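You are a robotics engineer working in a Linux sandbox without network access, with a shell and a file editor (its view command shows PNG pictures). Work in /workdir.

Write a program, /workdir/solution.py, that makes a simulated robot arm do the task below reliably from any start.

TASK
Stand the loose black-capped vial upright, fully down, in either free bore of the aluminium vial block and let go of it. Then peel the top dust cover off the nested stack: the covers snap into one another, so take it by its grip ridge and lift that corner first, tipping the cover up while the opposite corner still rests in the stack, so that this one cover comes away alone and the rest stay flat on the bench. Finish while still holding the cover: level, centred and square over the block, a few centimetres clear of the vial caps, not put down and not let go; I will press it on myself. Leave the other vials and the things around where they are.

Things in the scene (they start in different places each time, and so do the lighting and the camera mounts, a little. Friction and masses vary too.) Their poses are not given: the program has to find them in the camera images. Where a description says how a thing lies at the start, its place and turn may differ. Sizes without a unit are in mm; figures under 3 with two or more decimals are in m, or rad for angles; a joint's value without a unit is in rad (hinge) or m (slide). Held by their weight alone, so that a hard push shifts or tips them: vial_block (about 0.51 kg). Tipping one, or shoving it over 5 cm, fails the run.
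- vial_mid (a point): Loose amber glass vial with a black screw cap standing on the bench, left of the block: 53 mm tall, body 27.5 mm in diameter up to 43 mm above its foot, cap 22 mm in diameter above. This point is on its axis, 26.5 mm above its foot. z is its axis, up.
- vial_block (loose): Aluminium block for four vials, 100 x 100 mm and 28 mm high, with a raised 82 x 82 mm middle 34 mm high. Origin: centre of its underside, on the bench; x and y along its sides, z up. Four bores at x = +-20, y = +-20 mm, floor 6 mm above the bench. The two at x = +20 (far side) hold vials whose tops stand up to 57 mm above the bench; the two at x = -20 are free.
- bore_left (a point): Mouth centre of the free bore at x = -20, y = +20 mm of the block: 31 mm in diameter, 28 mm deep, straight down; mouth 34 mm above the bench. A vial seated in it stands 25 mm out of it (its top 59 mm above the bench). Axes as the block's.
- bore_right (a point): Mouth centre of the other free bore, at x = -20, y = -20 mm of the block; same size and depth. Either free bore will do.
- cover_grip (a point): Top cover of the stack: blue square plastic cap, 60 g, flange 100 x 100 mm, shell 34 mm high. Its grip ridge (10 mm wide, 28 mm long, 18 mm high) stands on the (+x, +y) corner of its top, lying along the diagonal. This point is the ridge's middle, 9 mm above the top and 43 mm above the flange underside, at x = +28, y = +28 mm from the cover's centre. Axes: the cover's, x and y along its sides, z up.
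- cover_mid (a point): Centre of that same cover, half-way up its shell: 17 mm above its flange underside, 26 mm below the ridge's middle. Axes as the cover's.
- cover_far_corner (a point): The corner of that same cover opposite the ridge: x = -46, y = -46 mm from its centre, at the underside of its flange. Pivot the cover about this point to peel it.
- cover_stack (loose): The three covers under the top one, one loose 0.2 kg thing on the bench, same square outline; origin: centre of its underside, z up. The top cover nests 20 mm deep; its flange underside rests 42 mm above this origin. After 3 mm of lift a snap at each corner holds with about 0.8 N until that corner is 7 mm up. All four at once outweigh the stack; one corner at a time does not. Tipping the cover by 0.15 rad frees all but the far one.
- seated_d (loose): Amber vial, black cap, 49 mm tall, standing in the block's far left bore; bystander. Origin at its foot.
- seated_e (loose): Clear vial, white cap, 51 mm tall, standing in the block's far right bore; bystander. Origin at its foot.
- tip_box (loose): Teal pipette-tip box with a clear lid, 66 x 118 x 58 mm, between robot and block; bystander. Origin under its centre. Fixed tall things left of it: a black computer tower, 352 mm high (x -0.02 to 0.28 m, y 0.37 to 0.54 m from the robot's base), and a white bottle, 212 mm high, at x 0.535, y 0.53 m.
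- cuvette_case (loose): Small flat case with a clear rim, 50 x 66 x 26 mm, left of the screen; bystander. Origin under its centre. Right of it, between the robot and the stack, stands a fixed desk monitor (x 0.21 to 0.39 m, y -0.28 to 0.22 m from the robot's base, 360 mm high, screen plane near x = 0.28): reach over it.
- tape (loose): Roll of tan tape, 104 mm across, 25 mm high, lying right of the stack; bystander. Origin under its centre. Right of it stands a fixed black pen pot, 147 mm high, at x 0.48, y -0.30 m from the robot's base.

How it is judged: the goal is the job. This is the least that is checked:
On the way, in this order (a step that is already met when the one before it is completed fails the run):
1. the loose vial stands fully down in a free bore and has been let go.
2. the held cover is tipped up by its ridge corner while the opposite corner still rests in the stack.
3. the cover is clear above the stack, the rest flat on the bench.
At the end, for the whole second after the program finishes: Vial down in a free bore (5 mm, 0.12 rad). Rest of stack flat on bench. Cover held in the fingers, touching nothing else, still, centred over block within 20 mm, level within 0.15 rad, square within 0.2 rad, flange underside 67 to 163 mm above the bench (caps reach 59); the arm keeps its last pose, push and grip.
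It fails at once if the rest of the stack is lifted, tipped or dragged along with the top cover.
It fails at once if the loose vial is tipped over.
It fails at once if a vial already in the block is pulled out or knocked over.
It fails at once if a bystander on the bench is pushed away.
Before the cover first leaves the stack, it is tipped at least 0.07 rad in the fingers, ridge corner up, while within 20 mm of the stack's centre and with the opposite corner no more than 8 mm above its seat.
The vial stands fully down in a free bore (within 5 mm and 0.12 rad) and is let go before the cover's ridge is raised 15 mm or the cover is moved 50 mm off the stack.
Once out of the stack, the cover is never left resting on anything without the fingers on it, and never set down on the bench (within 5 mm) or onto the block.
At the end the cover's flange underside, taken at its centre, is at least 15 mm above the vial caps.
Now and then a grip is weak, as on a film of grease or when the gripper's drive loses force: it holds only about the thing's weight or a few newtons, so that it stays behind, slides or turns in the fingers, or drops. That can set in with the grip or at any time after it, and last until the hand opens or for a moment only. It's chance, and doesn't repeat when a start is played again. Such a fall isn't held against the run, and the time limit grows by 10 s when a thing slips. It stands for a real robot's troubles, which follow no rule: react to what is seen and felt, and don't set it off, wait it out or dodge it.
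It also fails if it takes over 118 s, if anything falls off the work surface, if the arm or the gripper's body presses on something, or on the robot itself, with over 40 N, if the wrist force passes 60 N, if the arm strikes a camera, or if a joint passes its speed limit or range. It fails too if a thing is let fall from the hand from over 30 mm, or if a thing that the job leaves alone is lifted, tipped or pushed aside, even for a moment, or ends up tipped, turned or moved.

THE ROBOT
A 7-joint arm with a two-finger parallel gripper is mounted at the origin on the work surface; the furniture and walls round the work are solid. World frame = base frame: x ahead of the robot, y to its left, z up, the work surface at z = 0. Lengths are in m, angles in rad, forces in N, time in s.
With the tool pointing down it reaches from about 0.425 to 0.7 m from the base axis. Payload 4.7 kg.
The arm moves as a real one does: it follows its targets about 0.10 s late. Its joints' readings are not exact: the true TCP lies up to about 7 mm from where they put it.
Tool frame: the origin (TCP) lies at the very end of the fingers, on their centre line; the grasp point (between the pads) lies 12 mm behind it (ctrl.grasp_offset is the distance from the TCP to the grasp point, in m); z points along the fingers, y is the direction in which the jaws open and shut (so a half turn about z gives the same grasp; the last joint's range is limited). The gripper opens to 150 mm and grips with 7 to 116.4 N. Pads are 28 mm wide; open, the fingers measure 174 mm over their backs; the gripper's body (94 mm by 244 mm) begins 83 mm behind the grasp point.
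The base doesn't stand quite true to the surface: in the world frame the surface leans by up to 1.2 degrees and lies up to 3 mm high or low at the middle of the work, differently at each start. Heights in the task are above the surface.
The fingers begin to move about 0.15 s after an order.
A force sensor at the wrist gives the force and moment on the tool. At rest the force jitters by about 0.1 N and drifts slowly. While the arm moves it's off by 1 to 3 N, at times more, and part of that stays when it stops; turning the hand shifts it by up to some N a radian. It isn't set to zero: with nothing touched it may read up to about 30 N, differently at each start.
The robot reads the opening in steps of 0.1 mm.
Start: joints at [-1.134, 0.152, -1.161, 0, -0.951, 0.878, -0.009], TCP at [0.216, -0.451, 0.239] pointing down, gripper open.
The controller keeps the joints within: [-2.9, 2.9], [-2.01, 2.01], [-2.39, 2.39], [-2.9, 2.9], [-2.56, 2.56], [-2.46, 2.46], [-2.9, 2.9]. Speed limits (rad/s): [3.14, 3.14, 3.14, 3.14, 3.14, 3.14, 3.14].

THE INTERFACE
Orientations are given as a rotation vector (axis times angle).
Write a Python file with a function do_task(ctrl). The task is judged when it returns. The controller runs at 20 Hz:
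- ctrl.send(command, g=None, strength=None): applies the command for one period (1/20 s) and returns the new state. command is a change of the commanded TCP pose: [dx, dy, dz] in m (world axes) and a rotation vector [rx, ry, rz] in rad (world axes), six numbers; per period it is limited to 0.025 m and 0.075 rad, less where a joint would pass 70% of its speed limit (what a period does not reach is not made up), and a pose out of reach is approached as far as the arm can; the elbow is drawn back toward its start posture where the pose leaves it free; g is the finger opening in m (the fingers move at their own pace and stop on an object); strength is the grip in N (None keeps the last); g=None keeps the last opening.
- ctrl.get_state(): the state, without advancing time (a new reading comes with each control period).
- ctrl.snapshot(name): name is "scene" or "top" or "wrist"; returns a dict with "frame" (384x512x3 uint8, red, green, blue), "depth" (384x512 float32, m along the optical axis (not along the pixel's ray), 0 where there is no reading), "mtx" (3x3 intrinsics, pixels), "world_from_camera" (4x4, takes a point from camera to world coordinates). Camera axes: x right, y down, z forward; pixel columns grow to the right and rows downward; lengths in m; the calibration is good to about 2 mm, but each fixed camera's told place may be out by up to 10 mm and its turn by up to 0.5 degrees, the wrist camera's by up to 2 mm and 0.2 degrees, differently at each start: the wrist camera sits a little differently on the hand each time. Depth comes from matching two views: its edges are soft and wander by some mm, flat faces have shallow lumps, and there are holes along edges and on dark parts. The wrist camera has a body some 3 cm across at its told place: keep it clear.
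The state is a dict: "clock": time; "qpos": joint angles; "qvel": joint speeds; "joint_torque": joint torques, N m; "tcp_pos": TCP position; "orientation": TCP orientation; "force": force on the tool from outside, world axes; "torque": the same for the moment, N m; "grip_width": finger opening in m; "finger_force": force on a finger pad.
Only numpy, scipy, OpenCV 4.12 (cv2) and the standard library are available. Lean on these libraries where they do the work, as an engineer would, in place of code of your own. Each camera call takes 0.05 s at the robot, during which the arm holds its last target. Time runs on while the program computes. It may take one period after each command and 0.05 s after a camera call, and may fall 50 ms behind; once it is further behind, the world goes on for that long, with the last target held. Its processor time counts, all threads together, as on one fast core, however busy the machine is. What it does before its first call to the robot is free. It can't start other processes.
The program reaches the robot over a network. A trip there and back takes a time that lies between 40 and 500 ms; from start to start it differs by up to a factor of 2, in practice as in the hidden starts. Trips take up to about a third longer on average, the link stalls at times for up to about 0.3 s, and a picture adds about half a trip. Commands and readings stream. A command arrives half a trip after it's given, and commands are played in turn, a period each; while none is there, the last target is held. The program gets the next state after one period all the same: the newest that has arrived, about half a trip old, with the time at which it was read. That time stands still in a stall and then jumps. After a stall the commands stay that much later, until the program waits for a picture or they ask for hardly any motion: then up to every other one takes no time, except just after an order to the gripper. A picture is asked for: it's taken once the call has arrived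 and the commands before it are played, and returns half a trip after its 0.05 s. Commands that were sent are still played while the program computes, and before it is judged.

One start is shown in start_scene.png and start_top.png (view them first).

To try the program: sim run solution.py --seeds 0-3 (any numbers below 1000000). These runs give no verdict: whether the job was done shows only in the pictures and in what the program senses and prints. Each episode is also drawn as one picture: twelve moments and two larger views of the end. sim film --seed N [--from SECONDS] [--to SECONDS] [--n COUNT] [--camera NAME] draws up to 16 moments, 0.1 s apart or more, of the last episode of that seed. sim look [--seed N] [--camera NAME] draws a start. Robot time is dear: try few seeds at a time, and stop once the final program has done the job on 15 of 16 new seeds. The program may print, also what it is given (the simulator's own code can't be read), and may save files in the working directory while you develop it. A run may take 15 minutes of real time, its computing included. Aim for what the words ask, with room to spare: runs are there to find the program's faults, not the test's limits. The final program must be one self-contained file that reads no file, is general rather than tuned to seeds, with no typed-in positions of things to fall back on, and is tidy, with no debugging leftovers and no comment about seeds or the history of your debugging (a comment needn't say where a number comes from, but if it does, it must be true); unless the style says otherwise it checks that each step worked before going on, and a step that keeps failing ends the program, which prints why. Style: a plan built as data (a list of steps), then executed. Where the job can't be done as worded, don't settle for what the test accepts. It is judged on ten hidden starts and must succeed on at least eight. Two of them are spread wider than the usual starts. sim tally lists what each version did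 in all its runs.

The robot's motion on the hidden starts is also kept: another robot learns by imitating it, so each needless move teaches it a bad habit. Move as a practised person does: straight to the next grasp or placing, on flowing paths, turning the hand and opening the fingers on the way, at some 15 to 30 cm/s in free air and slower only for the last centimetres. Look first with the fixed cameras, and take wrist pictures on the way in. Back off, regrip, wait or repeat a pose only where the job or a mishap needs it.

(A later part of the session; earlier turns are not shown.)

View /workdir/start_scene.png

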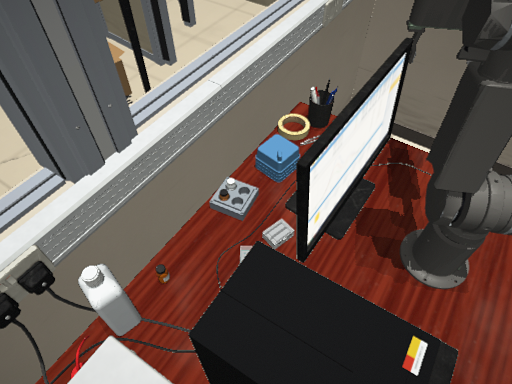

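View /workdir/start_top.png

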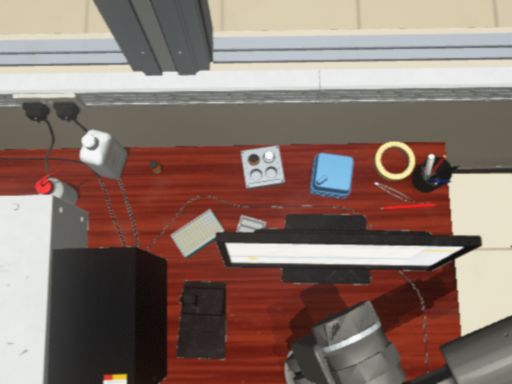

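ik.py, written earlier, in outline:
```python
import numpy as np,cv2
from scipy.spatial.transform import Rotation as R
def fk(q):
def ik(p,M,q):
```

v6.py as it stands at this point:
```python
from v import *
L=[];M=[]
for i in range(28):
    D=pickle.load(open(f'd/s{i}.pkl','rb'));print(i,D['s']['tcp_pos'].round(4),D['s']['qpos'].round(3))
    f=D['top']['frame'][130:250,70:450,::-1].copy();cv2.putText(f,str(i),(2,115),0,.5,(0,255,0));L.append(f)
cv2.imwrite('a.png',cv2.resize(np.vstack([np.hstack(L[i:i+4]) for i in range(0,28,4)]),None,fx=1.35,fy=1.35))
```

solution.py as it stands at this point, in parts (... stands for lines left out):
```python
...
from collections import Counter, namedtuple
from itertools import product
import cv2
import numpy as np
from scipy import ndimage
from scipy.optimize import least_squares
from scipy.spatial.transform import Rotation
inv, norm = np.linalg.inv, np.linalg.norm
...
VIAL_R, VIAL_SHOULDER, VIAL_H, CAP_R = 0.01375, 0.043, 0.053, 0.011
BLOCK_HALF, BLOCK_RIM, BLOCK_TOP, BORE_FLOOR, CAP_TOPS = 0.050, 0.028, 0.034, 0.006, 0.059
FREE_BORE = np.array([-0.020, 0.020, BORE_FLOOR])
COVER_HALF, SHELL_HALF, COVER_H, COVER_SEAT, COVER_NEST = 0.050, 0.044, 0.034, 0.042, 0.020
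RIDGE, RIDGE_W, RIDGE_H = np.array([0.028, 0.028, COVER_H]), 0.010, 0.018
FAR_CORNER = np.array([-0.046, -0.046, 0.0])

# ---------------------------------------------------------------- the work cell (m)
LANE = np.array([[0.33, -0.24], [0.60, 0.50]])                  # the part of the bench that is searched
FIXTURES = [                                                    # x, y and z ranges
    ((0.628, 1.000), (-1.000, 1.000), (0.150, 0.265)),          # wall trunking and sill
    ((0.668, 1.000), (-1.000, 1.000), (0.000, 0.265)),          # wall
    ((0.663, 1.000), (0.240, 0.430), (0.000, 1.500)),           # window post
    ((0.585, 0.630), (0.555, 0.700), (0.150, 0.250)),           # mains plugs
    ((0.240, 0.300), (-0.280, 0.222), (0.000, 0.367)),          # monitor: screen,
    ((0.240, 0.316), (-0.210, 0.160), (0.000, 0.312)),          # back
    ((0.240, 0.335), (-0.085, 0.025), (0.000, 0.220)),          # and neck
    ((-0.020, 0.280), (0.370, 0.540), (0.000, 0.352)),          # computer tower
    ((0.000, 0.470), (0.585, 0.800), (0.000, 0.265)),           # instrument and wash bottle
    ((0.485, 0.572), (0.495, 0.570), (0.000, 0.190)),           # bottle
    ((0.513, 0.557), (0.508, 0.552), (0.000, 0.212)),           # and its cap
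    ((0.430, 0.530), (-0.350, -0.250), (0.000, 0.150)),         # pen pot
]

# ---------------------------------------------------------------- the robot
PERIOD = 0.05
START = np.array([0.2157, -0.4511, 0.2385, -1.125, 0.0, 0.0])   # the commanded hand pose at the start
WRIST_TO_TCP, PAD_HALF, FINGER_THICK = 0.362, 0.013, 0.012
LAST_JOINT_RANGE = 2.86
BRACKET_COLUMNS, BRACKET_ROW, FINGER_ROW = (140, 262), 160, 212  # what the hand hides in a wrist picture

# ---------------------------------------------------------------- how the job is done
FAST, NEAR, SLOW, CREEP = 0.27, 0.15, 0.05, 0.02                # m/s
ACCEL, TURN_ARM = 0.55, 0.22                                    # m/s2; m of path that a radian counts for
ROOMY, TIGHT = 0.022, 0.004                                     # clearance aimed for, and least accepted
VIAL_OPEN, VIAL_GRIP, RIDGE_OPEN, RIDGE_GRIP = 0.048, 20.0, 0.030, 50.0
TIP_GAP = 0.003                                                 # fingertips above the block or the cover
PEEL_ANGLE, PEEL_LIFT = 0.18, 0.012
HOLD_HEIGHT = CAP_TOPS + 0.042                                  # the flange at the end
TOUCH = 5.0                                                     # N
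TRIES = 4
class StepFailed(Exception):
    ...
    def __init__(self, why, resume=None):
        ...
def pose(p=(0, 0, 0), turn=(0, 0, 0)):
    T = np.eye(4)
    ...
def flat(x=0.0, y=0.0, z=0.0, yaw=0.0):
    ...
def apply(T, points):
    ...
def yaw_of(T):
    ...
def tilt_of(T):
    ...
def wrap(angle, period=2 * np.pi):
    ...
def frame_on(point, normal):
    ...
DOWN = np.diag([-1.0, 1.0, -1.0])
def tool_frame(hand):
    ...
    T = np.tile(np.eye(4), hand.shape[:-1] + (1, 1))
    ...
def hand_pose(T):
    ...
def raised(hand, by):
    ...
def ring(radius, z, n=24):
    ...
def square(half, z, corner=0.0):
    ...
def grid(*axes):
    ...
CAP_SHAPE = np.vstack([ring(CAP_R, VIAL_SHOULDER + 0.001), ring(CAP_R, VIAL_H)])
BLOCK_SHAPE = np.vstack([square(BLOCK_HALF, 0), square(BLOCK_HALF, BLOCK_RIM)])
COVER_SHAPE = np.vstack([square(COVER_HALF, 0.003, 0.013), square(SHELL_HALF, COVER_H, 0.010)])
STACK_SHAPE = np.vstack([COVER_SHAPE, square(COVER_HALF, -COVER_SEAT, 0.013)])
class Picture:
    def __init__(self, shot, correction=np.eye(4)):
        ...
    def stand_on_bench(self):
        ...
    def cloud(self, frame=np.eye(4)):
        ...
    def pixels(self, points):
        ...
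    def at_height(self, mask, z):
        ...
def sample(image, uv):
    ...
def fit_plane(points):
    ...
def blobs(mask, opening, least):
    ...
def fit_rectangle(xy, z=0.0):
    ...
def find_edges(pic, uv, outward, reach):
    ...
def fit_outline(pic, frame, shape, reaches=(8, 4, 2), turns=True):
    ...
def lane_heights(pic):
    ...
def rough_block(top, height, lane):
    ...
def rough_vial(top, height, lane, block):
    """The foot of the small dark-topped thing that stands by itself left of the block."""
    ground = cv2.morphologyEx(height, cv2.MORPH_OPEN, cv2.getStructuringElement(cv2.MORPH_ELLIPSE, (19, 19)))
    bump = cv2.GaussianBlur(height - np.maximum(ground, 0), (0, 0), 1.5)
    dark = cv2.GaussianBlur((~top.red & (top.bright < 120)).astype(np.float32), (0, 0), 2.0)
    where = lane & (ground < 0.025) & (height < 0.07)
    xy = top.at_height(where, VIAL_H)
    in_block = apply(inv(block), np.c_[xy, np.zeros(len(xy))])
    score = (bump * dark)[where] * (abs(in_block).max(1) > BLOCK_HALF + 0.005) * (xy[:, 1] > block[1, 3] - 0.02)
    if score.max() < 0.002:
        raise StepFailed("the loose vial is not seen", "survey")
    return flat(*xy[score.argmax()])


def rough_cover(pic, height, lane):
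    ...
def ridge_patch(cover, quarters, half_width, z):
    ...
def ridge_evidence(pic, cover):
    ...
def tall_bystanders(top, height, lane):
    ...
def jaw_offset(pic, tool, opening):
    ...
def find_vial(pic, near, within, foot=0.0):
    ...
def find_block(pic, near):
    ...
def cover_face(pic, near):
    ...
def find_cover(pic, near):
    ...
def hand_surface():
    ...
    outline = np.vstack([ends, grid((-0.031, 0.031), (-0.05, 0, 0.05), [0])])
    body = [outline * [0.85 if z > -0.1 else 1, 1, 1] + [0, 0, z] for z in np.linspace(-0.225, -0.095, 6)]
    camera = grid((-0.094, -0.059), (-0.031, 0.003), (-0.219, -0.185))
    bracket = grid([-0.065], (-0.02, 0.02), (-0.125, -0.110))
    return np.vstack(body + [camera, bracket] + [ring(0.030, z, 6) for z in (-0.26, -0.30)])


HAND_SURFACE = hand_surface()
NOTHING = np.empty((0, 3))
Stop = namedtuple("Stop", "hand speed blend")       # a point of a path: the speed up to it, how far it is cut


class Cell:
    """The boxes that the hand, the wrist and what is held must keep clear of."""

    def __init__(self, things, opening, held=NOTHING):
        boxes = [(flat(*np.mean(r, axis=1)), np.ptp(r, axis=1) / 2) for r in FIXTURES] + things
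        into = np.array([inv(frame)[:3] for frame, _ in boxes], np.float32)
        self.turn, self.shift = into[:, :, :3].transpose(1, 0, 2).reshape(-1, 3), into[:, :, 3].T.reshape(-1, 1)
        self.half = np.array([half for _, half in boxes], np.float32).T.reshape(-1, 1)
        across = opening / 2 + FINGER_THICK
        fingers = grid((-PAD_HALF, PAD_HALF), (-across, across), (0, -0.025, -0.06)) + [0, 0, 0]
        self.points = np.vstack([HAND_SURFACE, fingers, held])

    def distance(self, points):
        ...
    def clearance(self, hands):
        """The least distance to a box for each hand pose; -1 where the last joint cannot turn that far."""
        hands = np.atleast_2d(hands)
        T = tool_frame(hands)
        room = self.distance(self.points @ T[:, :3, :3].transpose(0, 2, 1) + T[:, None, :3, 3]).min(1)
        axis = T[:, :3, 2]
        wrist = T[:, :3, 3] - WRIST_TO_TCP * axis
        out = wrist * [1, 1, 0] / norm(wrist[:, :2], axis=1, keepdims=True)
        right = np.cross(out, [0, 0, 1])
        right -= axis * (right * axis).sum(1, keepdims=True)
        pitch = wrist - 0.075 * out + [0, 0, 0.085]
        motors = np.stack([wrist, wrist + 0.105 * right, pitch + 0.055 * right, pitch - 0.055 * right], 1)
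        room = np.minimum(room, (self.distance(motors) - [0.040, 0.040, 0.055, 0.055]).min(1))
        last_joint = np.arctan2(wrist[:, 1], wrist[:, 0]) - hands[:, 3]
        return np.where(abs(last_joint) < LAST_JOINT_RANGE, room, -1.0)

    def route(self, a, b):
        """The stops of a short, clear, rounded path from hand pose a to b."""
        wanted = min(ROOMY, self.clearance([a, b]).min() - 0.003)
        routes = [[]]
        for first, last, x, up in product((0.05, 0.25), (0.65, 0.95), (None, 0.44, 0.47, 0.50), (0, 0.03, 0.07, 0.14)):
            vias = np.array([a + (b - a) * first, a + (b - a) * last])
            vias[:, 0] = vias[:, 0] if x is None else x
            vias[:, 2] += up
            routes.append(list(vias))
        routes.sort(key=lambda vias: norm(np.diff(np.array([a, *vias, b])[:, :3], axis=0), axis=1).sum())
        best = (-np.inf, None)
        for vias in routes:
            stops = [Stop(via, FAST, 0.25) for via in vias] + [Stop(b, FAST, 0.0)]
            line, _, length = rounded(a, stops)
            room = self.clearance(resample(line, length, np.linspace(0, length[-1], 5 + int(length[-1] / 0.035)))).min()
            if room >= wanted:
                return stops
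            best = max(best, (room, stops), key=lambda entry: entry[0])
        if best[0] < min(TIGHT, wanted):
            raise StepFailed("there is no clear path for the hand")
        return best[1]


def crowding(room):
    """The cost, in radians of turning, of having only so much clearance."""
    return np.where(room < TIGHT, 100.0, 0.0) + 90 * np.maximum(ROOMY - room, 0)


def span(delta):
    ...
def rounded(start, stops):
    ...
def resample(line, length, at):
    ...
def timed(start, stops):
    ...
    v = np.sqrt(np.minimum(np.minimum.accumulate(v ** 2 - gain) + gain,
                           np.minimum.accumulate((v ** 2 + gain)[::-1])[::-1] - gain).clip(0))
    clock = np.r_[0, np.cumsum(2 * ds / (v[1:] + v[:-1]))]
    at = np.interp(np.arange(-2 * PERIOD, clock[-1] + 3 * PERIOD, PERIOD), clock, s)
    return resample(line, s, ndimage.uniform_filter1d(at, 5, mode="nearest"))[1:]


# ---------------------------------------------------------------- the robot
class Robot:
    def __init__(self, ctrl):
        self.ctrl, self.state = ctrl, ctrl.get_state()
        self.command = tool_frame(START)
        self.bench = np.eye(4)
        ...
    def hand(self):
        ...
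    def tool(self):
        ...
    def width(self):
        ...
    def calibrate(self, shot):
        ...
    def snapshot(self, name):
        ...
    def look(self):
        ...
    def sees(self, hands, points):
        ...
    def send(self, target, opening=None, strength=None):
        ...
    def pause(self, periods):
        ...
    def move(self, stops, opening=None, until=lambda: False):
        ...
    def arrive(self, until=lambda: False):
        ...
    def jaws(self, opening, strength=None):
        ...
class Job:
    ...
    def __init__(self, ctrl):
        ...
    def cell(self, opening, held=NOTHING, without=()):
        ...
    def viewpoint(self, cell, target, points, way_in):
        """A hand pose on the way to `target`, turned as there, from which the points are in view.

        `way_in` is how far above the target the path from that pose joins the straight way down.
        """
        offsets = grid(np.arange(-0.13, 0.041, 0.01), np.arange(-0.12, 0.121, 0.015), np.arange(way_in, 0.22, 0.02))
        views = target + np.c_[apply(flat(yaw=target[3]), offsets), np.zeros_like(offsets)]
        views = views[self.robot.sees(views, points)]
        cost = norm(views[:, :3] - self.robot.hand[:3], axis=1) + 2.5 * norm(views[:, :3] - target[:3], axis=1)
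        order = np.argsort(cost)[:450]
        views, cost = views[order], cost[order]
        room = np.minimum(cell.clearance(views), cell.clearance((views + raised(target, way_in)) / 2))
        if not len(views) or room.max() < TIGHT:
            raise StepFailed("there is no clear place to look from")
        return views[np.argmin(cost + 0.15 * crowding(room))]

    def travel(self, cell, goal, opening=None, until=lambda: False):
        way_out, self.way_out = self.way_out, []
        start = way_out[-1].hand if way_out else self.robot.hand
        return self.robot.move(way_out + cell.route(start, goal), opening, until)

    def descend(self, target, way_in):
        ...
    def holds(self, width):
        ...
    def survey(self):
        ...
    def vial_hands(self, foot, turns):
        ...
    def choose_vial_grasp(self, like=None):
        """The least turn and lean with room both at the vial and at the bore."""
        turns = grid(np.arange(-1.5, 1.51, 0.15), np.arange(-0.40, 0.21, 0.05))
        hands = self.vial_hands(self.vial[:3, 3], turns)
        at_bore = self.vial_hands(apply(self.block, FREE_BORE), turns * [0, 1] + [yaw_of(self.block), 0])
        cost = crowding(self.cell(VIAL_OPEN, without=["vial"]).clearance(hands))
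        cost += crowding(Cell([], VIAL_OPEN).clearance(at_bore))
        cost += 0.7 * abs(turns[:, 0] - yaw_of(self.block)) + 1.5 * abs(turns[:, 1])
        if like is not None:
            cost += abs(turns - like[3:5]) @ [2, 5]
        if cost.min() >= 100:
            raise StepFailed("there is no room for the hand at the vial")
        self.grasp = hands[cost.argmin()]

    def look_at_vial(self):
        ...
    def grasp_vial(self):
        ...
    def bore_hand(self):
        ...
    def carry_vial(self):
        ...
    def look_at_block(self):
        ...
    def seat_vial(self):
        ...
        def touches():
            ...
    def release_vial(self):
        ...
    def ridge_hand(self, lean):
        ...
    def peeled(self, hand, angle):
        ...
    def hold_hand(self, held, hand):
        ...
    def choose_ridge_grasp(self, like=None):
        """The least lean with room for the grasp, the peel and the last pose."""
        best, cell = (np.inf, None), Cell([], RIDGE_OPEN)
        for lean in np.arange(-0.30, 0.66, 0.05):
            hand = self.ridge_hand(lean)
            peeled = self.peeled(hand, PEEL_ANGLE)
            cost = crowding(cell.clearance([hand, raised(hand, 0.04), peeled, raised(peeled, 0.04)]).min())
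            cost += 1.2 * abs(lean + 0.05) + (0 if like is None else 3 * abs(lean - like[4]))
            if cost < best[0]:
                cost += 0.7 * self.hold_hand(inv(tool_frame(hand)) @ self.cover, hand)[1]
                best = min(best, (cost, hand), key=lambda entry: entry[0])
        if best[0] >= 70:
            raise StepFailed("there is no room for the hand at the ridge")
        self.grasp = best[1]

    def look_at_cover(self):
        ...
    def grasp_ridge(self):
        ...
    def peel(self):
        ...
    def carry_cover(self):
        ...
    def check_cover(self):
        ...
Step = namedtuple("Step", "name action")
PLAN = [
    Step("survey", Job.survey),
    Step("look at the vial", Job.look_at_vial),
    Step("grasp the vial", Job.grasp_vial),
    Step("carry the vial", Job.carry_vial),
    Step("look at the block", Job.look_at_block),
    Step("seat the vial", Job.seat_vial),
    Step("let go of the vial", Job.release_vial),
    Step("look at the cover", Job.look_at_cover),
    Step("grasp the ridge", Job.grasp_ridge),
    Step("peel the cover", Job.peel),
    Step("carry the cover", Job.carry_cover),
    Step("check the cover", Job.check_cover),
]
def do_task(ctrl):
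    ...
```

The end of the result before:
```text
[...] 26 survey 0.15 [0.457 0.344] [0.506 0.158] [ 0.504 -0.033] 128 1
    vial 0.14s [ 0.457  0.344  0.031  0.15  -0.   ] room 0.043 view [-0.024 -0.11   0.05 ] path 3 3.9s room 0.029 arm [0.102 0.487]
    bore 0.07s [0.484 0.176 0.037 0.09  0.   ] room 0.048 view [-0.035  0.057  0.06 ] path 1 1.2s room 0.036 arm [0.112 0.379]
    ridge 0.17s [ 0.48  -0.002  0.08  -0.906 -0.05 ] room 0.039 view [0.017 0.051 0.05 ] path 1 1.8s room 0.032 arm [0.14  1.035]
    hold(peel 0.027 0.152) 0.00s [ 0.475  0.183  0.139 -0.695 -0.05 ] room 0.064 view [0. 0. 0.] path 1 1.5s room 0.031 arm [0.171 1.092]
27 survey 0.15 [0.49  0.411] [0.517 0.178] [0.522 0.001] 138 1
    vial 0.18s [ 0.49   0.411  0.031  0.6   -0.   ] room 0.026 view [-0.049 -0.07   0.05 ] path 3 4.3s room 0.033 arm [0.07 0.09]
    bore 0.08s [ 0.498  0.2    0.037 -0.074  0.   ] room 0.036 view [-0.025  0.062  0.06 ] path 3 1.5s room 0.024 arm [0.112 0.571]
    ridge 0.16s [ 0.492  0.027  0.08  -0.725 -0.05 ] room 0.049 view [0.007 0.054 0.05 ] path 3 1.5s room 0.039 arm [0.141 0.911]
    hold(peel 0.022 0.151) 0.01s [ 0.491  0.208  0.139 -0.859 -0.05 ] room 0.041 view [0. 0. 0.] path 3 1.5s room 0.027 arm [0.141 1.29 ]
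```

```bash
cd /workdir; python3 - <<'E'
s=open('solution.py').read()
a=s.index("        axis = T[:, :3, 2]\n");b=s.index("    def route(self")
s=s[:a]+'''        centres, radii, last_joint = arm_shape(T, hands[:, 3])
        room = np.minimum(room, (self.distance(centres) - radii).min(1))
        return np.where(abs(last_joint) < LAST_JOINT_RANGE, room, -1.0)

'''+s[b:]
s=s.replace('''HAND_SURFACE = hand_surface()
''','''def unit(v):
    return v / norm(v, axis=-1, keepdims=True)


def arm_shape(T, heading):
    """Spheres (centres, radii) over the forearm and wrist, and the last joint's angle, for each tool frame.

    The arm's spare joint is taken as fixed at the bend that the controller keeps it near.
    """
    axis = T[:, :3, 2]
    wrist = T[:, :3, 3] - WRIST_TO_TCP * axis
    knuckle = wrist + [0, 0, WRIST_LINK]
    for _ in range(5):
        reach = knuckle - [0, 0, SHOULDER_HEIGHT]
        d = norm(reach, axis=1)
        drop = np.arccos(np.clip((d ** 2 + FOREARM ** 2 - UPPER_ARM ** 2) / (2 * d * FOREARM), -1, 1))
        rise = (np.arcsin(reach[:, 2] / d) - drop)[:, None]
        forearm = unit(reach * [1, 1, 0]) * np.cos(rise) + np.sin(rise) * [0, 0, 1]
        left = unit(np.cross(forearm, axis))
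        knuckle = wrist - WRIST_LINK * (np.cos(WRIST_BEND) * forearm + np.sin(WRIST_BEND) * np.cross(left, forearm))
    centres = [wrist + y * left for y in (0, -0.06, -0.115)] + [knuckle + y * left for y in (-0.06, 0, 0.055)]
    centres += [knuckle - back * forearm for back in (0.07, 0.14, 0.21)]
    last_joint = np.arctan2(-(left * T[:, :3, 0]).sum(1), (left * T[:, :3, 1]).sum(1))
    return np.stack(centres, 1), np.repeat([0.037, 0.047, 0.045], 3), wrap(last_joint + heading) - heading


HAND_SURFACE = hand_surface()
''')
s=s.replace("WRIST_TO_TCP, PAD_HALF, FINGER_THICK = 0.362, 0.013, 0.012\n","SHOULDER_HEIGHT, UPPER_ARM, FOREARM, WRIST_LINK, WRIST_TO_TCP = 0.241, 0.3416, 0.3724, 0.1148, 0.362\nWRIST_BEND, PAD_HALF, FINGER_THICK = 0.80, 0.013, 0.012\n")
s=s.replace(" + [0, 0, 0]\n","\n")
s=s.replace('''    where = lane & (ground < 0.025) & (height < 0.07)
''','''    alone = cv2.blur(top.red.astype(np.float32), (25, 25)) * (cv2.dilate(height, np.ones((7, 7))) < 0.08)
    where = lane & (ground < 0.025)
''').replace("score = (bump * dark)[where]","score = (bump * dark * alone ** 2)[where]").replace("if score.max() < 0.002:","print(np.round(score.max()*1e3,1),np.round(score[norm(xy-xy[score.argmax()],axis=1)>.04].max()*1e3,1))\n    if score.max() < 0.001:")
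a=s.index("        order = np.argsort(cost)[:450]");b=s.index("    def travel(")
s=s[:a]+'''        views, cost, total = views[np.argsort(cost)], np.sort(cost), np.full(len(cost), np.inf)
        for i in range(0, len(views), 60):
            if cost[i] > total.min():
                break
            some = slice(i, i + 60)
            room = np.minimum(cell.clearance(views[some]), cell.clearance((views[some] + raised(target, way_in)) / 2))
            total[some] = cost[some] + 0.15 * crowding(room)
        if not (total < 0.15 * BLOCKED).any():
            raise StepFailed("there is no clear place to look from")
        return views[total.argmin()]

'''+s[b:]
s=s.replace("np.where(room < TIGHT, 100.0, 0.0)","np.where(room < TIGHT, BLOCKED, 0.0)").replace("TRIES = 4\n","TRIES = 4\nBLOCKED = 100.0                                                 # the cost of a pose without room\n").replace("cost.min() >= 100","cost.min() >= BLOCKED").replace("best[0] >= 70","best[0] >= 0.7 * BLOCKED")
s=s.replace('''        cost += crowding(Cell([], VIAL_OPEN).clearance(at_bore))
''','''        cost += crowding(Cell([], VIAL_OPEN).clearance(at_bore))
        if like is None:
            backed_off = np.c_[-0.05 * np.cos(turns[:, 0]), -0.05 * np.sin(turns[:, 0]), np.zeros((len(turns), 4))]
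            cost += 40 * np.maximum(ROOMY - Cell([], VIAL_OPEN).clearance(raised(hands + backed_off, 0.05)), 0)
''')
open('solution.py','w').write(s)
E
cat > t5.py <<'E'
from solution import *
import ik as K
np.set_printoptions(precision=3,suppress=True,linewidth=200)
for h in ([.528,-.025,.083,-2.419,.35,0],[.52,-.03,.1,-2.419,.53,0],[.53,-.03,.1,-2.27,.7,0],[.52,-.1,.1,2.28,.63,0],[.48,.21,.04,-.2,-.35,0],[.54,.24,.14,-2.55,.4,0],[.5,.45,.03,1.2,-.4,0]):
    h=np.array(h);T=tool_frame(h);q=K.ik(T[:3,3],T[:3,:3],np.array([0,.2,-1.3,0,-.9,.7,-h[3]]));a,M,o,ax,Ms=K.fk(q)
    c,r,lj=arm_shape(T[None],h[None,3]);print(q,lj,o[4],c[0,4],o[5]-.115*ax[5],c[0,2],Cell([],.03).distance(c)[0]-r)
E
python3 t5.py; OMP_NUM_THREADS=1 OPENBLAS_NUM_THREADS=1 python3 t4.py | grep -E "survey|FAIL|^[0-9]+\.|hold.*(-0.0|0.0[0-9]+\))" -B0
```

```text
[-0.311  0.051 -1.696  0.318 -0.819  0.407  2.025] [4.248] [ 0.368 -0.11   0.516] [ 0.366 -0.113  0.515] [ 0.396 -0.208  0.388] [ 0.397 -0.21   0.388] [0.109 0.084 0.062 0.09  0.115 0.138 0.115 0.128 0.154]
[-0.497 -0.036 -1.819  0.532 -0.862  0.35   1.769] [4.504] [ 0.313 -0.16   0.503] [ 0.308 -0.16   0.499] [ 0.326 -0.231  0.356] [ 0.326 -0.233  0.355] [ 0.057  0.018 -0.011  0.056  0.086  0.116  0.103  0.127  0.167]
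[-0.653  0.078 -1.809  0.731 -0.879  0.422  1.397] [4.88] [ 0.307 -0.224  0.465] [ 0.302 -0.22   0.461] [ 0.31  -0.261  0.305] [ 0.309 -0.263  0.304] [ 0.044  0.006 -0.028  0.008  0.047  0.086  0.071  0.101  0.144]
[ 0.264 -0.112 -1.978 -0.65  -0.719  0.353 -1.755] [-4.54] [0.305 0.092 0.473] [0.311 0.093 0.478] [ 0.424 -0.02   0.458] [ 0.426 -0.02   0.459] [0.048 0.084 0.119 0.102 0.064 0.032 0.085 0.115 0.164]
[ 0.616  0.02  -1.856 -0.294 -0.668  0.372  0.937] [-0.95] [0.291 0.216 0.471] [0.3   0.221 0.478] [0.429 0.152 0.411] [0.431 0.152 0.412] [0.024 0.064 0.102 0.086 0.064 0.056 0.086 0.113 0.153]
[ 0.335  0.008 -1.629  0.11  -0.756  0.362  2.856] [3.415] [0.351 0.131 0.557] [0.355 0.128 0.56 ] [0.459 0.055 0.461] [0.461 0.054 0.461] [0.126 0.137 0.15  0.154 0.154 0.155 0.152 0.157 0.176]
[ 0.572  0.375 -1.477  0.279 -0.668  0.31  -0.748] [0.735] [0.401 0.269 0.455] [0.413 0.269 0.46 ] [0.501 0.222 0.333] [0.503 0.221 0.333] [0.14  0.135 0.106 0.114 0.107 0.12  0.08  0.084 0.102]
29.3 1.7
0 survey 0.36 [0.539 0.33 ] [0.52  0.169] [ 0.518 -0.084] 126 1
--
28.7 2.4
1 survey 0.15 [0.484 0.358] [0.508 0.189] [ 0.489 -0.002] 134 1
--
    hold(peel 0.046 0.153) 0.01s [ 0.475  0.211  0.139 -0.592 -0.05 ] room 0.071 view [0. 0. 0.] path 1 1.5s room 0.032 arm [0.158 1.038]
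20.1 1.8
2 survey 0.15 [0.545 0.392] [0.515 0.11 ] [ 0.516 -0.068] 144 1
--
    hold(peel 0.035 0.151) 0.01s [ 0.492  0.143  0.139 -0.963 -0.05 ] room 0.034 view [0. 0. 0.] path 3 1.5s room 0.032 arm [0.164 1.277]
28.1 2.2
3 survey 0.25 [0.461 0.362] [0.509 0.166] [ 0.497 -0.052] 41 1
--
    FAIL there is no room for the hand at the ridge
28.8 1.6
4 survey 0.25 [0.463 0.463] [0.497 0.186] [ 0.498 -0.054] 213 1
--
    hold(peel 0.041 0.151) 0.01s [ 0.464  0.164  0.139  0.592 -0.05 ] room 0.075 view [0. 0. 0.] path 3 1.6s room 0.032 arm [0.163 0.274]
26.1 1.7
5 survey 0.22 [0.521 0.43 ] [0.5   0.162] [0.497 0.001] 145 0
--
    hold(peel 0.055 0.153) 0.01s [ 0.476  0.193  0.139 -0.891 -0.05 ] room 0.053 view [0. 0. 0.] path 3 1.4s room 0.032 arm [0.162 1.308]
13.4 1.2
6 survey 0.23 [0.545 0.325] [0.512 0.171] [ 0.5   -0.083] -49 1
--
    FAIL there is no room for the hand at the ridge
30.9 2.1
7 survey 0.17 [0.487 0.403] [0.515 0.205] [ 0.506 -0.086] 223 1
--
    hold(peel 0.036 0.150) 0.01s [ 0.484  0.18   0.139  0.669 -0.05 ] room 0.062 view [0. 0. 0.] path 1 1.8s room 0.032 arm [0.173 0.336]
30.7 1.9
8 survey 0.18 [0.443 0.409] [0.486 0.095] [ 0.511 -0.035] 54 0
--
    FAIL there is no room for the hand at the ridge
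26.9 1.3
9 survey 0.16 [0.503 0.453] [0.522 0.165] [ 0.529 -0.035] 50 1
--
    FAIL there is no room for the hand at the ridge
28.4 2.0
10 survey 0.20 [0.47  0.408] [0.508 0.154] [ 0.504 -0.069] -28 1
--
    FAIL there is no room for the hand at the ridge
24.1 1.9
11 survey 0.16 [0.511 0.293] [0.494 0.121] [ 0.495 -0.061] 143 0
--
    hold(peel 0.055 0.153) 0.01s [ 0.472  0.154  0.139 -0.991 -0.05 ] room 0.045 view [0. 0. 0.] path 1 1.5s room 0.032 arm [0.172 1.339]
26.6 1.1
12 survey 0.24 [0.438 0.458] [0.5   0.198] [ 0.499 -0.058] 129 0
--
    hold(peel 0.033 0.152) 0.01s [ 0.477  0.23   0.139 -0.937 -0.05 ] room 0.051 view [0. 0. 0.] path 1 1.7s room 0.032 arm [0.142 1.417]
27.0 1.5
13 survey 0.20 [0.483 0.428] [0.522 0.18 ] [0.505 0.003] 27 1
--
    FAIL there is no room for the hand at the ridge
20.3 2.0
14 survey 0.28 [0.535 0.338] [0.505 0.14 ] [ 0.505 -0.008] 136 1
--
    hold(peel 0.034 0.152) 0.01s [ 0.473  0.163  0.139 -0.622 -0.05 ] room 0.066 view [0. 0. 0.] path 1 1.3s room 0.032 arm [0.169 0.982]
27.4 1.1
15 survey 0.15 [0.413 0.415] [0.513 0.205] [0.51  0.034] -35 1
--
    FAIL there is no room for the hand at the ridge
22.5 1.9
16 survey 0.20 [0.535 0.365] [0.498 0.159] [ 0.499 -0.055] 25 0
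--
    FAIL there is no room for the hand at the ridge
23.5 2.2
17 survey 0.19 [0.382 0.45 ] [0.5   0.142] [0.487 0.012] -51 1
--
    FAIL there is no room for the hand at the ridge
21.3 1.8
18 survey 0.24 [0.536 0.35 ] [0.515 0.171] [0.52  0.001] 223 1
--
    hold(peel 0.021 0.150) 0.01s [ 0.482  0.149  0.139  0.603 -0.05 ] room 0.069 view [0. 0. 0.] path 1 1.4s room 0.026 arm [0.177 0.328]
28.5 1.8
19 survey 0.27 [0.386 0.255] [0.515 0.22 ] [ 0.506 -0.07 ] 50 1
--
    FAIL there is no room for the hand at the ridge
27.0 3.5
20 survey 0.16 [0.397 0.421] [0.5   0.168] [0.489 0.029] -53 1
--
    FAIL there is no room for the hand at the ridge
30.4 2.0
21 survey 0.17 [0.53  0.372] [0.52  0.096] [ 0.519 -0.063] 138 1
--
    hold(peel 0.024 0.150) 0.01s [ 0.498  0.129  0.139 -0.97  -0.05 ] room 0.028 view [0. 0. 0.] path 1 1.4s room 0.028 arm [0.164 1.254]
16.5 2.4
22 survey 0.24 [0.545 0.374] [0.506 0.127] [ 0.509 -0.021] 132 0
--
    hold(peel 0.027 0.151) 0.01s [ 0.476  0.153  0.139 -0.722 -0.05 ] room 0.063 view [0. 0. 0.] path 3 1.3s room 0.031 arm [0.172 1.063]
14.9 3.1
23 survey 0.22 [0.55  0.408] [0.508 0.113] [ 0.484 -0.051] 131 1
--
21.7 0.8
24 survey 0.32 [0.438 0.462] [0.492 0.128] [ 0.51  -0.069] 138 0
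--
    hold(peel 0.033 0.151) 0.01s [ 0.464  0.156  0.139 -0.783 -0.05 ] room 0.046 view [0. 0. 0.] path 1 1.5s room 0.032 arm [0.163 1.138]
19.0 2.0
25 survey 0.19 [0.527 0.282] [0.506 0.107] [ 0.495 -0.032] -55 0
--
    FAIL there is no room for the hand at the ridge
24.1 1.7
26 survey 0.17 [0.457 0.344] [0.506 0.158] [ 0.504 -0.033] 128 1
--
    hold(peel 0.027 0.152) 0.01s [ 0.475  0.183  0.139 -0.695 -0.05 ] room 0.064 view [0. 0. 0.] path 1 1.5s room 0.031 arm [0.171 1.092]
30.7 1.7
27 survey 0.19 [0.49  0.411] [0.517 0.178] [0.522 0.001] 138 1
--
    hold(peel 0.022 0.151) 0.01s [ 0.491  0.208  0.139 -0.859 -0.05 ] room 0.041 view [0. 0. 0.] path 3 1.5s room 0.027 arm [0.141 1.29 ]
```

```bash
cd /workdir; sed -i 's/np.arctan2(-(left \* T/np.arctan2((left * T/' solution.py; python3 t5.py | cut -c1-70
cat > t6.py <<'E'
from solution import *
import pickle
np.set_printoptions(precision=3,suppress=True,linewidth=200)
log,pics=pickle.load(open('d/ex.pkl','rb'))
P=[]
for i in (1,3,4,5,6,7,8,9,10,11):
    w=Picture(pics[i]['wrist']);w.stand_on_bench();d=w.depth;sm=(cv2.dilate(d,np.ones((3,3)))-cv2.erode(d,np.ones((3,3))))<.02
    p=w.cloud()[(d>.24)&sm];P.append(p)
    m=p[(p[:,0]>.6)&(p[:,2]>.18)&(p[:,2]<.23)&(p[:,1]<.5)&(p[:,0]<.66)]
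    if len(m)>50:print(i,'trunk',np.median(m[:,0]),np.median(m[:,1]))
# monitor from the fixed cameras, many starts
P=[]
for i in range(28):
    w=Picture(pickle.load(open(f'd/s{i}.pkl','rb'))['top']);w.stand_on_bench();p=w.cloud()[w.valid];P.append(p[(p[:,0]>.2)&(p[:,0]<.4)&(p[:,2]>.345)&(abs(p[:,1])<.32)])
for y in np.arange(-.25,.22,.05): print(round(y,2),np.mean([np.percentile(p[abs(p[:,1]-y)<.02][:,[0,2]],[5,50,97],axis=0).T.ravel() for p in P],0))
print(np.mean([np.percentile(p[:,1],[.5,99.5]) for p in P],0))
E
python3 t6.py
```

```text
[-0.311  0.051 -1.696  0.318 -0.819  0.407  2.025] [2.035] [ 0.368 -0.
[-0.497 -0.036 -1.819  0.532 -0.862  0.35   1.769] [1.779] [ 0.313 -0.
[-0.653  0.078 -1.809  0.731 -0.879  0.422  1.397] [1.403] [ 0.307 -0.
[ 0.264 -0.112 -1.978 -0.65  -0.719  0.353 -1.755] [-1.743] [0.305 0.0
[ 0.616  0.02  -1.856 -0.294 -0.668  0.372  0.937] [0.95] [0.291 0.216
[ 0.335  0.008 -1.629  0.11  -0.756  0.362  2.856] [2.868] [0.351 0.13
[ 0.572  0.375 -1.477  0.279 -0.668  0.31  -0.748] [-0.735] [0.401 0.2
1 trunk 0.631212 -0.10950433
3 trunk 0.63089085 0.2141318
4 trunk 0.6336361 0.07705996
5 trunk 0.6331345 -0.020517549
10 trunk 0.6301813 0.38821408
-0.25 [0.269 0.275 0.282 0.347 0.359 0.365]
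-0.2 [0.271 0.277 0.286 0.348 0.359 0.365]
-0.15 [0.272 0.279 0.289 0.348 0.359 0.365]
-0.1 [0.274 0.281 0.291 0.348 0.36  0.365]
-0.05 [0.276 0.283 0.292 0.348 0.36  0.365]
-0.0 [0.276 0.283 0.293 0.348 0.36  0.365]
0.05 [0.278 0.285 0.294 0.347 0.36  0.366]
0.1 [0.28  0.286 0.296 0.348 0.36  0.366]
0.15 [0.281 0.287 0.296 0.348 0.36  0.366]
0.2 [0.282 0.287 0.295 0.347 0.359 0.365]
[-0.269  0.217]
```

```bash
cd /workdir; python3 - <<'E'
s=open('solution.py').read()
a=s.index("FIXTURES = [");b=s.index("# ---------------------------------------------------------------- the robot")
s=s[:a]+'''FIXTURES = [                                                    # x, y and z ranges; turn about z
    ((0.630, 1.000), (-1.000, 1.000), (0.150, 0.265), 0),       # wall trunking and sill
    ((0.668, 1.000), (-1.000, 1.000), (0.000, 0.265), 0),       # wall
    ((0.663, 1.000), (0.240, 0.430), (0.000, 1.500), 0),        # window post
    ((0.585, 0.630), (0.555, 0.700), (0.150, 0.250), 0),        # mains plugs
    ((0.240, 0.291), (-0.280, 0.222), (0.000, 0.364), -0.03),   # monitor: screen,
    ((0.240, 0.309), (-0.210, 0.160), (0.000, 0.312), -0.03),   # back
    ((0.240, 0.334), (-0.085, 0.025), (0.000, 0.220), -0.03),   # and neck
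    ((-0.020, 0.280), (0.370, 0.540), (0.000, 0.352), 0),       # computer tower
    ((0.000, 0.470), (0.585, 0.800), (0.000, 0.265), 0),        # instrument and wash bottle
    ((0.485, 0.572), (0.495, 0.570), (0.000, 0.190), 0),        # bottle
    ((0.513, 0.557), (0.508, 0.552), (0.000, 0.212), 0),        # and its cap
    ((0.430, 0.530), (-0.350, -0.250), (0.000, 0.150), 0),      # pen pot
]

'''+s[b:]
s=s.replace("boxes = [(flat(*np.mean(r, axis=1)), np.ptp(r, axis=1) / 2) for r in FIXTURES] + things","boxes = [(flat(*np.mean(ranges, axis=1), yaw), np.ptp(ranges, axis=1) / 2) for *ranges, yaw in FIXTURES]\n        boxes += things")
s=s.replace("print(np.round(score.max()*1e3,1),np.round(score[norm(xy-xy[score.argmax()],axis=1)>.04].max()*1e3,1))\n    if score.max() < 0.001:","if score.max() < 0.004:")
open('solution.py','w').write(s)
E
OMP_NUM_THREADS=1 OPENBLAS_NUM_THREADS=1 python3 t4.py 3 6 8 9 10 13 15 16 17 19 20 23 25
```

```text
3 survey 0.28 [0.461 0.362] [0.509 0.166] [ 0.497 -0.052] 41 1
    vial 0.28s [ 0.461  0.362  0.031  0.15  -0.   ] room 0.027 view [-0.075 -0.042  0.05 ] path 3 4.1s room 0.022 arm [0.101 0.533]
    bore 0.04s [0.488 0.185 0.037 0.036 0.   ] room 0.047 view [-0.032  0.059  0.06 ] path 1 1.2s room 0.029 arm [0.116 0.446]
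    ridge 0.37s [ 0.528 -0.025  0.083 -2.419  0.3  ] room 0.035 view [-0.045  0.081  0.05 ] path 1 2.9s room 0.029 arm [0.098 2.289]
    hold(peel 0.022 0.025) 0.01s [ 0.537  0.196  0.142 -2.32   0.3  ] room 0.018 view [0. 0. 0.] path 3 1.6s room 0.018 arm [0.169 2.502]
6 survey 0.25 [0.545 0.325] [0.512 0.171] [ 0.5   -0.083] -49 1
    vial 0.18s [ 0.545  0.325  0.034 -0.    -0.2  ] room 0.029 view [-0.08  -0.045  0.05 ] path 3 4.0s room 0.032 arm [0.091 0.655]
    bore 0.04s [ 0.493  0.192  0.04  -0.049 -0.2  ] room 0.082 view [-0.047  0.062  0.06 ] path 1 1.2s room 0.038 arm [0.082 0.688]
    ridge 0.44s [ 0.527 -0.114  0.085  2.284  0.45 ] room 0.034 view [-0.028 -0.037  0.05 ] path 3 3.2s room 0.028 arm [0.08  2.217]
    hold(peel 0.027 0.039) 0.01s [0.54  0.141 0.144 2.307 0.45 ] room 0.023 view [0. 0. 0.] path 3 1.7s room 0.023 arm [0.128 1.662]
8 survey 0.25 [0.443 0.409] [0.486 0.095] [ 0.511 -0.035] 54 0
    vial 0.16s [ 0.443  0.409  0.031  0.15  -0.   ] room 0.028 view [-0.058 -0.085  0.05 ] path 3 4.2s room 0.038 arm [0.105 0.588]
    bore 0.04s [0.464 0.113 0.037 0.127 0.   ] room 0.069 view [-0.037  0.056  0.06 ] path 3 1.6s room 0.032 arm [0.115 0.238]
    ridge 0.38s [ 0.535 -0.001  0.085 -2.204  0.45 ] room 0.018 view [-0.036  0.027  0.13 ] path 1 2.8s room 0.027 arm [0.072 1.869]
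    hold(peel 0.019 0.021) 0.01s [ 0.511  0.128  0.144 -2.229  0.45 ] room 0.044 view [0. 0. 0.] path 3 1.2s room 0.028 arm [0.096 2.071]
9 survey 0.24 [0.503 0.453] [0.522 0.165] [ 0.529 -0.035] 50 1
    vial 0.19s [ 0.503  0.453  0.036  1.2   -0.4  ] room 0.019 view [-0.036 -0.093  0.05 ] path 3 4.7s room 0.026 arm [0.084 0.858]
    bore 0.04s [ 0.5    0.183  0.042  0.118 -0.4  ] room 0.027 view [-0.074  0.112  0.08 ] path 1 1.8s room 0.019 arm [0.025 0.766]
    ridge 0.40s [ 0.556 -0.004  0.085 -2.277  0.5  ] room 0.007 view [-0.062  0.066  0.05 ] path 3 2.9s room 0.018 arm [0.037 1.883]
    hold(peel 0.011 0.016) 0.01s [ 0.548  0.198  0.144 -2.238  0.5  ] room 0.012 view [0. 0. 0.] path 3 1.5s room 0.012 arm [0.126 2.189]
10 survey 0.25 [0.47  0.408] [0.508 0.154] [ 0.504 -0.069] -28 1
    vial 0.19s [ 0.47   0.408  0.031  0.45  -0.   ] room 0.030 view [-0.059 -0.062  0.05 ] path 3 4.3s room 0.031 arm [0.088 0.256]
    bore 0.02s [ 0.491  0.177  0.037 -0.16   0.   ] room 0.045 view [-0.02   0.064  0.06 ] path 3 1.5s room 0.028 arm [0.116 0.624]
    ridge 0.28s [ 0.541 -0.089  0.084  2.646  0.4  ] room 0.053 view [-0.013 -0.044  0.05 ] path 3 3.4s room 0.028 arm [0.097 2.752]
    hold(peel 0.025 0.040) 0.01s [0.532 0.121 0.143 2.197 0.4  ] room 0.018 view [0. 0. 0.] path 1 1.6s room 0.018 arm [0.137 1.631]
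13 survey 0.17 [0.483 0.428] [0.522 0.18 ] [0.505 0.003] 27 1
    vial 0.16s [ 0.483  0.428  0.034  0.3   -0.25 ] room 0.023 view [-0.068 -0.084  0.05 ] path 3 4.2s room 0.025 arm [0.073 0.542]
    bore 0.03s [ 0.505  0.202  0.04  -0.106 -0.25 ] room 0.076 view [-0.043  0.065  0.06 ] path 1 1.4s room 0.023 arm [0.074 0.803]
    ridge 0.23s [ 0.541  0.021  0.083 -2.665  0.3  ] room 0.046 view [-0.024  0.089  0.05 ] path 3 2.9s room 0.036 arm [0.116 2.756]
    hold(peel 0.032 0.034) 0.01s [ 0.554  0.206  0.142 -2.462  0.3  ] room 0.013 view [0. 0. 0.] path 3 1.5s room 0.013 arm [0.168 2.697]
15 survey 0.27 [0.413 0.415] [0.513 0.205] [0.51  0.034] -35 1
    vial 0.19s [ 0.413  0.415  0.031 -0.15  -0.   ] room 0.027 view [-0.048 -0.114  0.09 ] path 3 4.1s room 0.020 arm [0.097 0.929]
    bore 0.04s [ 0.498  0.229  0.037 -0.2    0.   ] room 0.039 view [-0.017  0.065  0.06 ] path 3 1.4s room 0.024 arm [0.097 0.74 ]
    ridge 0.30s [0.543 0.01  0.085 2.523 0.45 ] room 0.041 view [-0.018 -0.042  0.05 ] path 3 3.2s room 0.030 arm [0.072 2.232]
    hold(peel 0.036 0.037) 0.01s [0.536 0.171 0.144 2.156 0.45 ] room 0.012 view [0. 0. 0.] path 3 1.4s room 0.012 arm [0.117 1.486]
16 survey 0.16 [0.535 0.365] [0.498 0.159] [ 0.499 -0.055] 25 0
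    vial 0.11s [ 0.535  0.365  0.033  0.45  -0.15 ] room 0.023 view [-0.068 -0.066  0.05 ] path 3 4.2s room 0.035 arm [0.08  0.163]
    bore 0.02s [ 0.479  0.18   0.039 -0.072 -0.15 ] room 0.085 view [-0.036  0.063  0.06 ] path 3 1.4s room 0.026 arm [0.089 0.656]
    ridge 0.21s [ 0.536 -0.038  0.081 -2.698  0.15 ] room 0.041 view [-0.021  0.09   0.05 ] path 3 3.0s room 0.035 arm [0.141 2.733]
    hold(peel 0.053 0.082) 0.01s [ 0.528  0.185  0.14  -2.428  0.15 ] room 0.025 view [0. 0. 0.] path 3 1.6s room 0.025 arm [0.162 2.702]
17 survey 0.15 [0.382 0.45 ] [0.5   0.142] [0.487 0.012] -51 1
    vial 0.14s [ 0.382  0.45   0.033 -0.3    0.15 ] room 0.022 view [-0.069 -0.088  0.05 ] path 3 4.5s room 0.017 arm [0.086 1.047]
    bore 0.02s [ 0.481  0.163  0.039 -0.055  0.15 ] room 0.023 view [-0.017  0.061  0.06 ] path 3 1.7s room 0.021 arm [0.107 0.442]
    ridge 0.33s [ 0.512 -0.02   0.082  2.258  0.25 ] room 0.034 view [-0.022 -0.044  0.05 ] path 3 2.9s room 0.025 arm [0.124 2.194]
    hold(peel 0.034 0.090) 0.01s [0.527 0.112 0.141 2.301 0.25 ] room 0.022 view [0. 0. 0.] path 1 1.2s room 0.022 arm [0.164 1.893]
19 survey 0.20 [0.386 0.255] [0.515 0.22 ] [ 0.506 -0.07 ] 50 1
    vial 0.15s [0.386 0.255 0.032 0.3   0.05 ] room 0.059 view [-0.007 -0.112  0.05 ] path 3 3.7s room 0.030 arm [0.081 0.258]
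    bore 0.04s [ 0.499  0.244  0.038 -0.191  0.05 ] room 0.028 view [-0.069  0.013  0.06 ] path 1 1.2s room 0.042 arm [0.1  0.69]
    ridge 0.34s [ 0.533 -0.039  0.083 -2.277  0.35 ] room 0.021 view [-0.055  0.074  0.05 ] path 3 2.7s room 0.021 arm [0.077 2.007]
    hold(peel 0.027 0.032) 0.01s [ 0.548  0.245  0.142 -2.507  0.35 ] room 0.028 view [0. 0. 0.] path 3 1.8s room 0.028 arm [0.154 2.821]
20 survey 0.15 [0.397 0.421] [0.5   0.168] [0.489 0.029] -53 1
    vial 0.11s [ 0.397  0.421  0.031 -0.    -0.   ] room 0.043 view [-0.04  -0.105  0.07 ] path 3 4.1s room 0.022 arm [0.087 0.807]
    bore 0.02s [0.48  0.188 0.037 0.013 0.   ] room 0.056 view [-0.031  0.06   0.06 ] path 1 1.4s room 0.028 arm [0.115 0.482]
    ridge 0.19s [ 0.513 -0.003  0.082  2.209  0.2  ] room 0.026 view [-0.024 -0.043  0.05 ] path 3 2.8s room 0.024 arm [0.135 2.148]
    hold(peel 0.039 0.101) 0.01s [0.529 0.14  0.141 2.369 0.2  ] room 0.023 view [0. 0. 0.] path 1 1.2s room 0.023 arm [0.16  1.962]
23 survey 0.27 [0.55  0.408] [0.508 0.113] [ 0.484 -0.051] 131 1
    vial 0.17s [ 0.55   0.408  0.035  0.6   -0.35 ] room 0.010 view [-0.057 -0.076  0.05 ] path 3 4.3s room 0.021 arm [0.084 0.048]
    bore 0.06s [ 0.492  0.137  0.041 -0.18  -0.35 ] room 0.038 view [-0.038  0.129  0.06 ] path 3 1.7s room 0.010 arm [0.037 1.008]
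    ridge 0.19s [ 0.458 -0.021  0.08  -0.852 -0.05 ] room 0.021 view [0.014 0.052 0.05 ] path 3 1.6s room 0.026 arm [0.138 0.947]
    hold(peel 0.043 0.157) 0.01s [ 0.486  0.146  0.139 -0.965 -0.05 ] room 0.042 view [0. 0. 0.] path 1 1.4s room 0.032 arm [0.17  1.289]
25 survey 0.16 [0.527 0.282] [0.506 0.107] [ 0.495 -0.032] -55 0
    vial 0.11s [ 0.527  0.282  0.032 -0.    -0.1  ] room 0.028 view [-0.08  -0.045  0.05 ] path 3 3.9s room 0.031 arm [0.094 0.533]
    bore 0.02s [ 0.486  0.128  0.038 -0.045 -0.1  ] room 0.068 view [-0.037  0.062  0.06 ] path 1 1.2s room 0.032 arm [0.107 0.482]
    ridge 0.22s [ 0.519 -0.066  0.083  2.184  0.35 ] room 0.028 view [-0.031 -0.034  0.05 ] path 1 2.9s room 0.023 arm [0.106 2.084]
    hold(peel 0.033 0.067) 0.01s [0.533 0.076 0.142 2.312 0.35 ] room 0.024 view [0. 0. 0.] path 3 1.2s room 0.024 arm [0.144 1.873]
```

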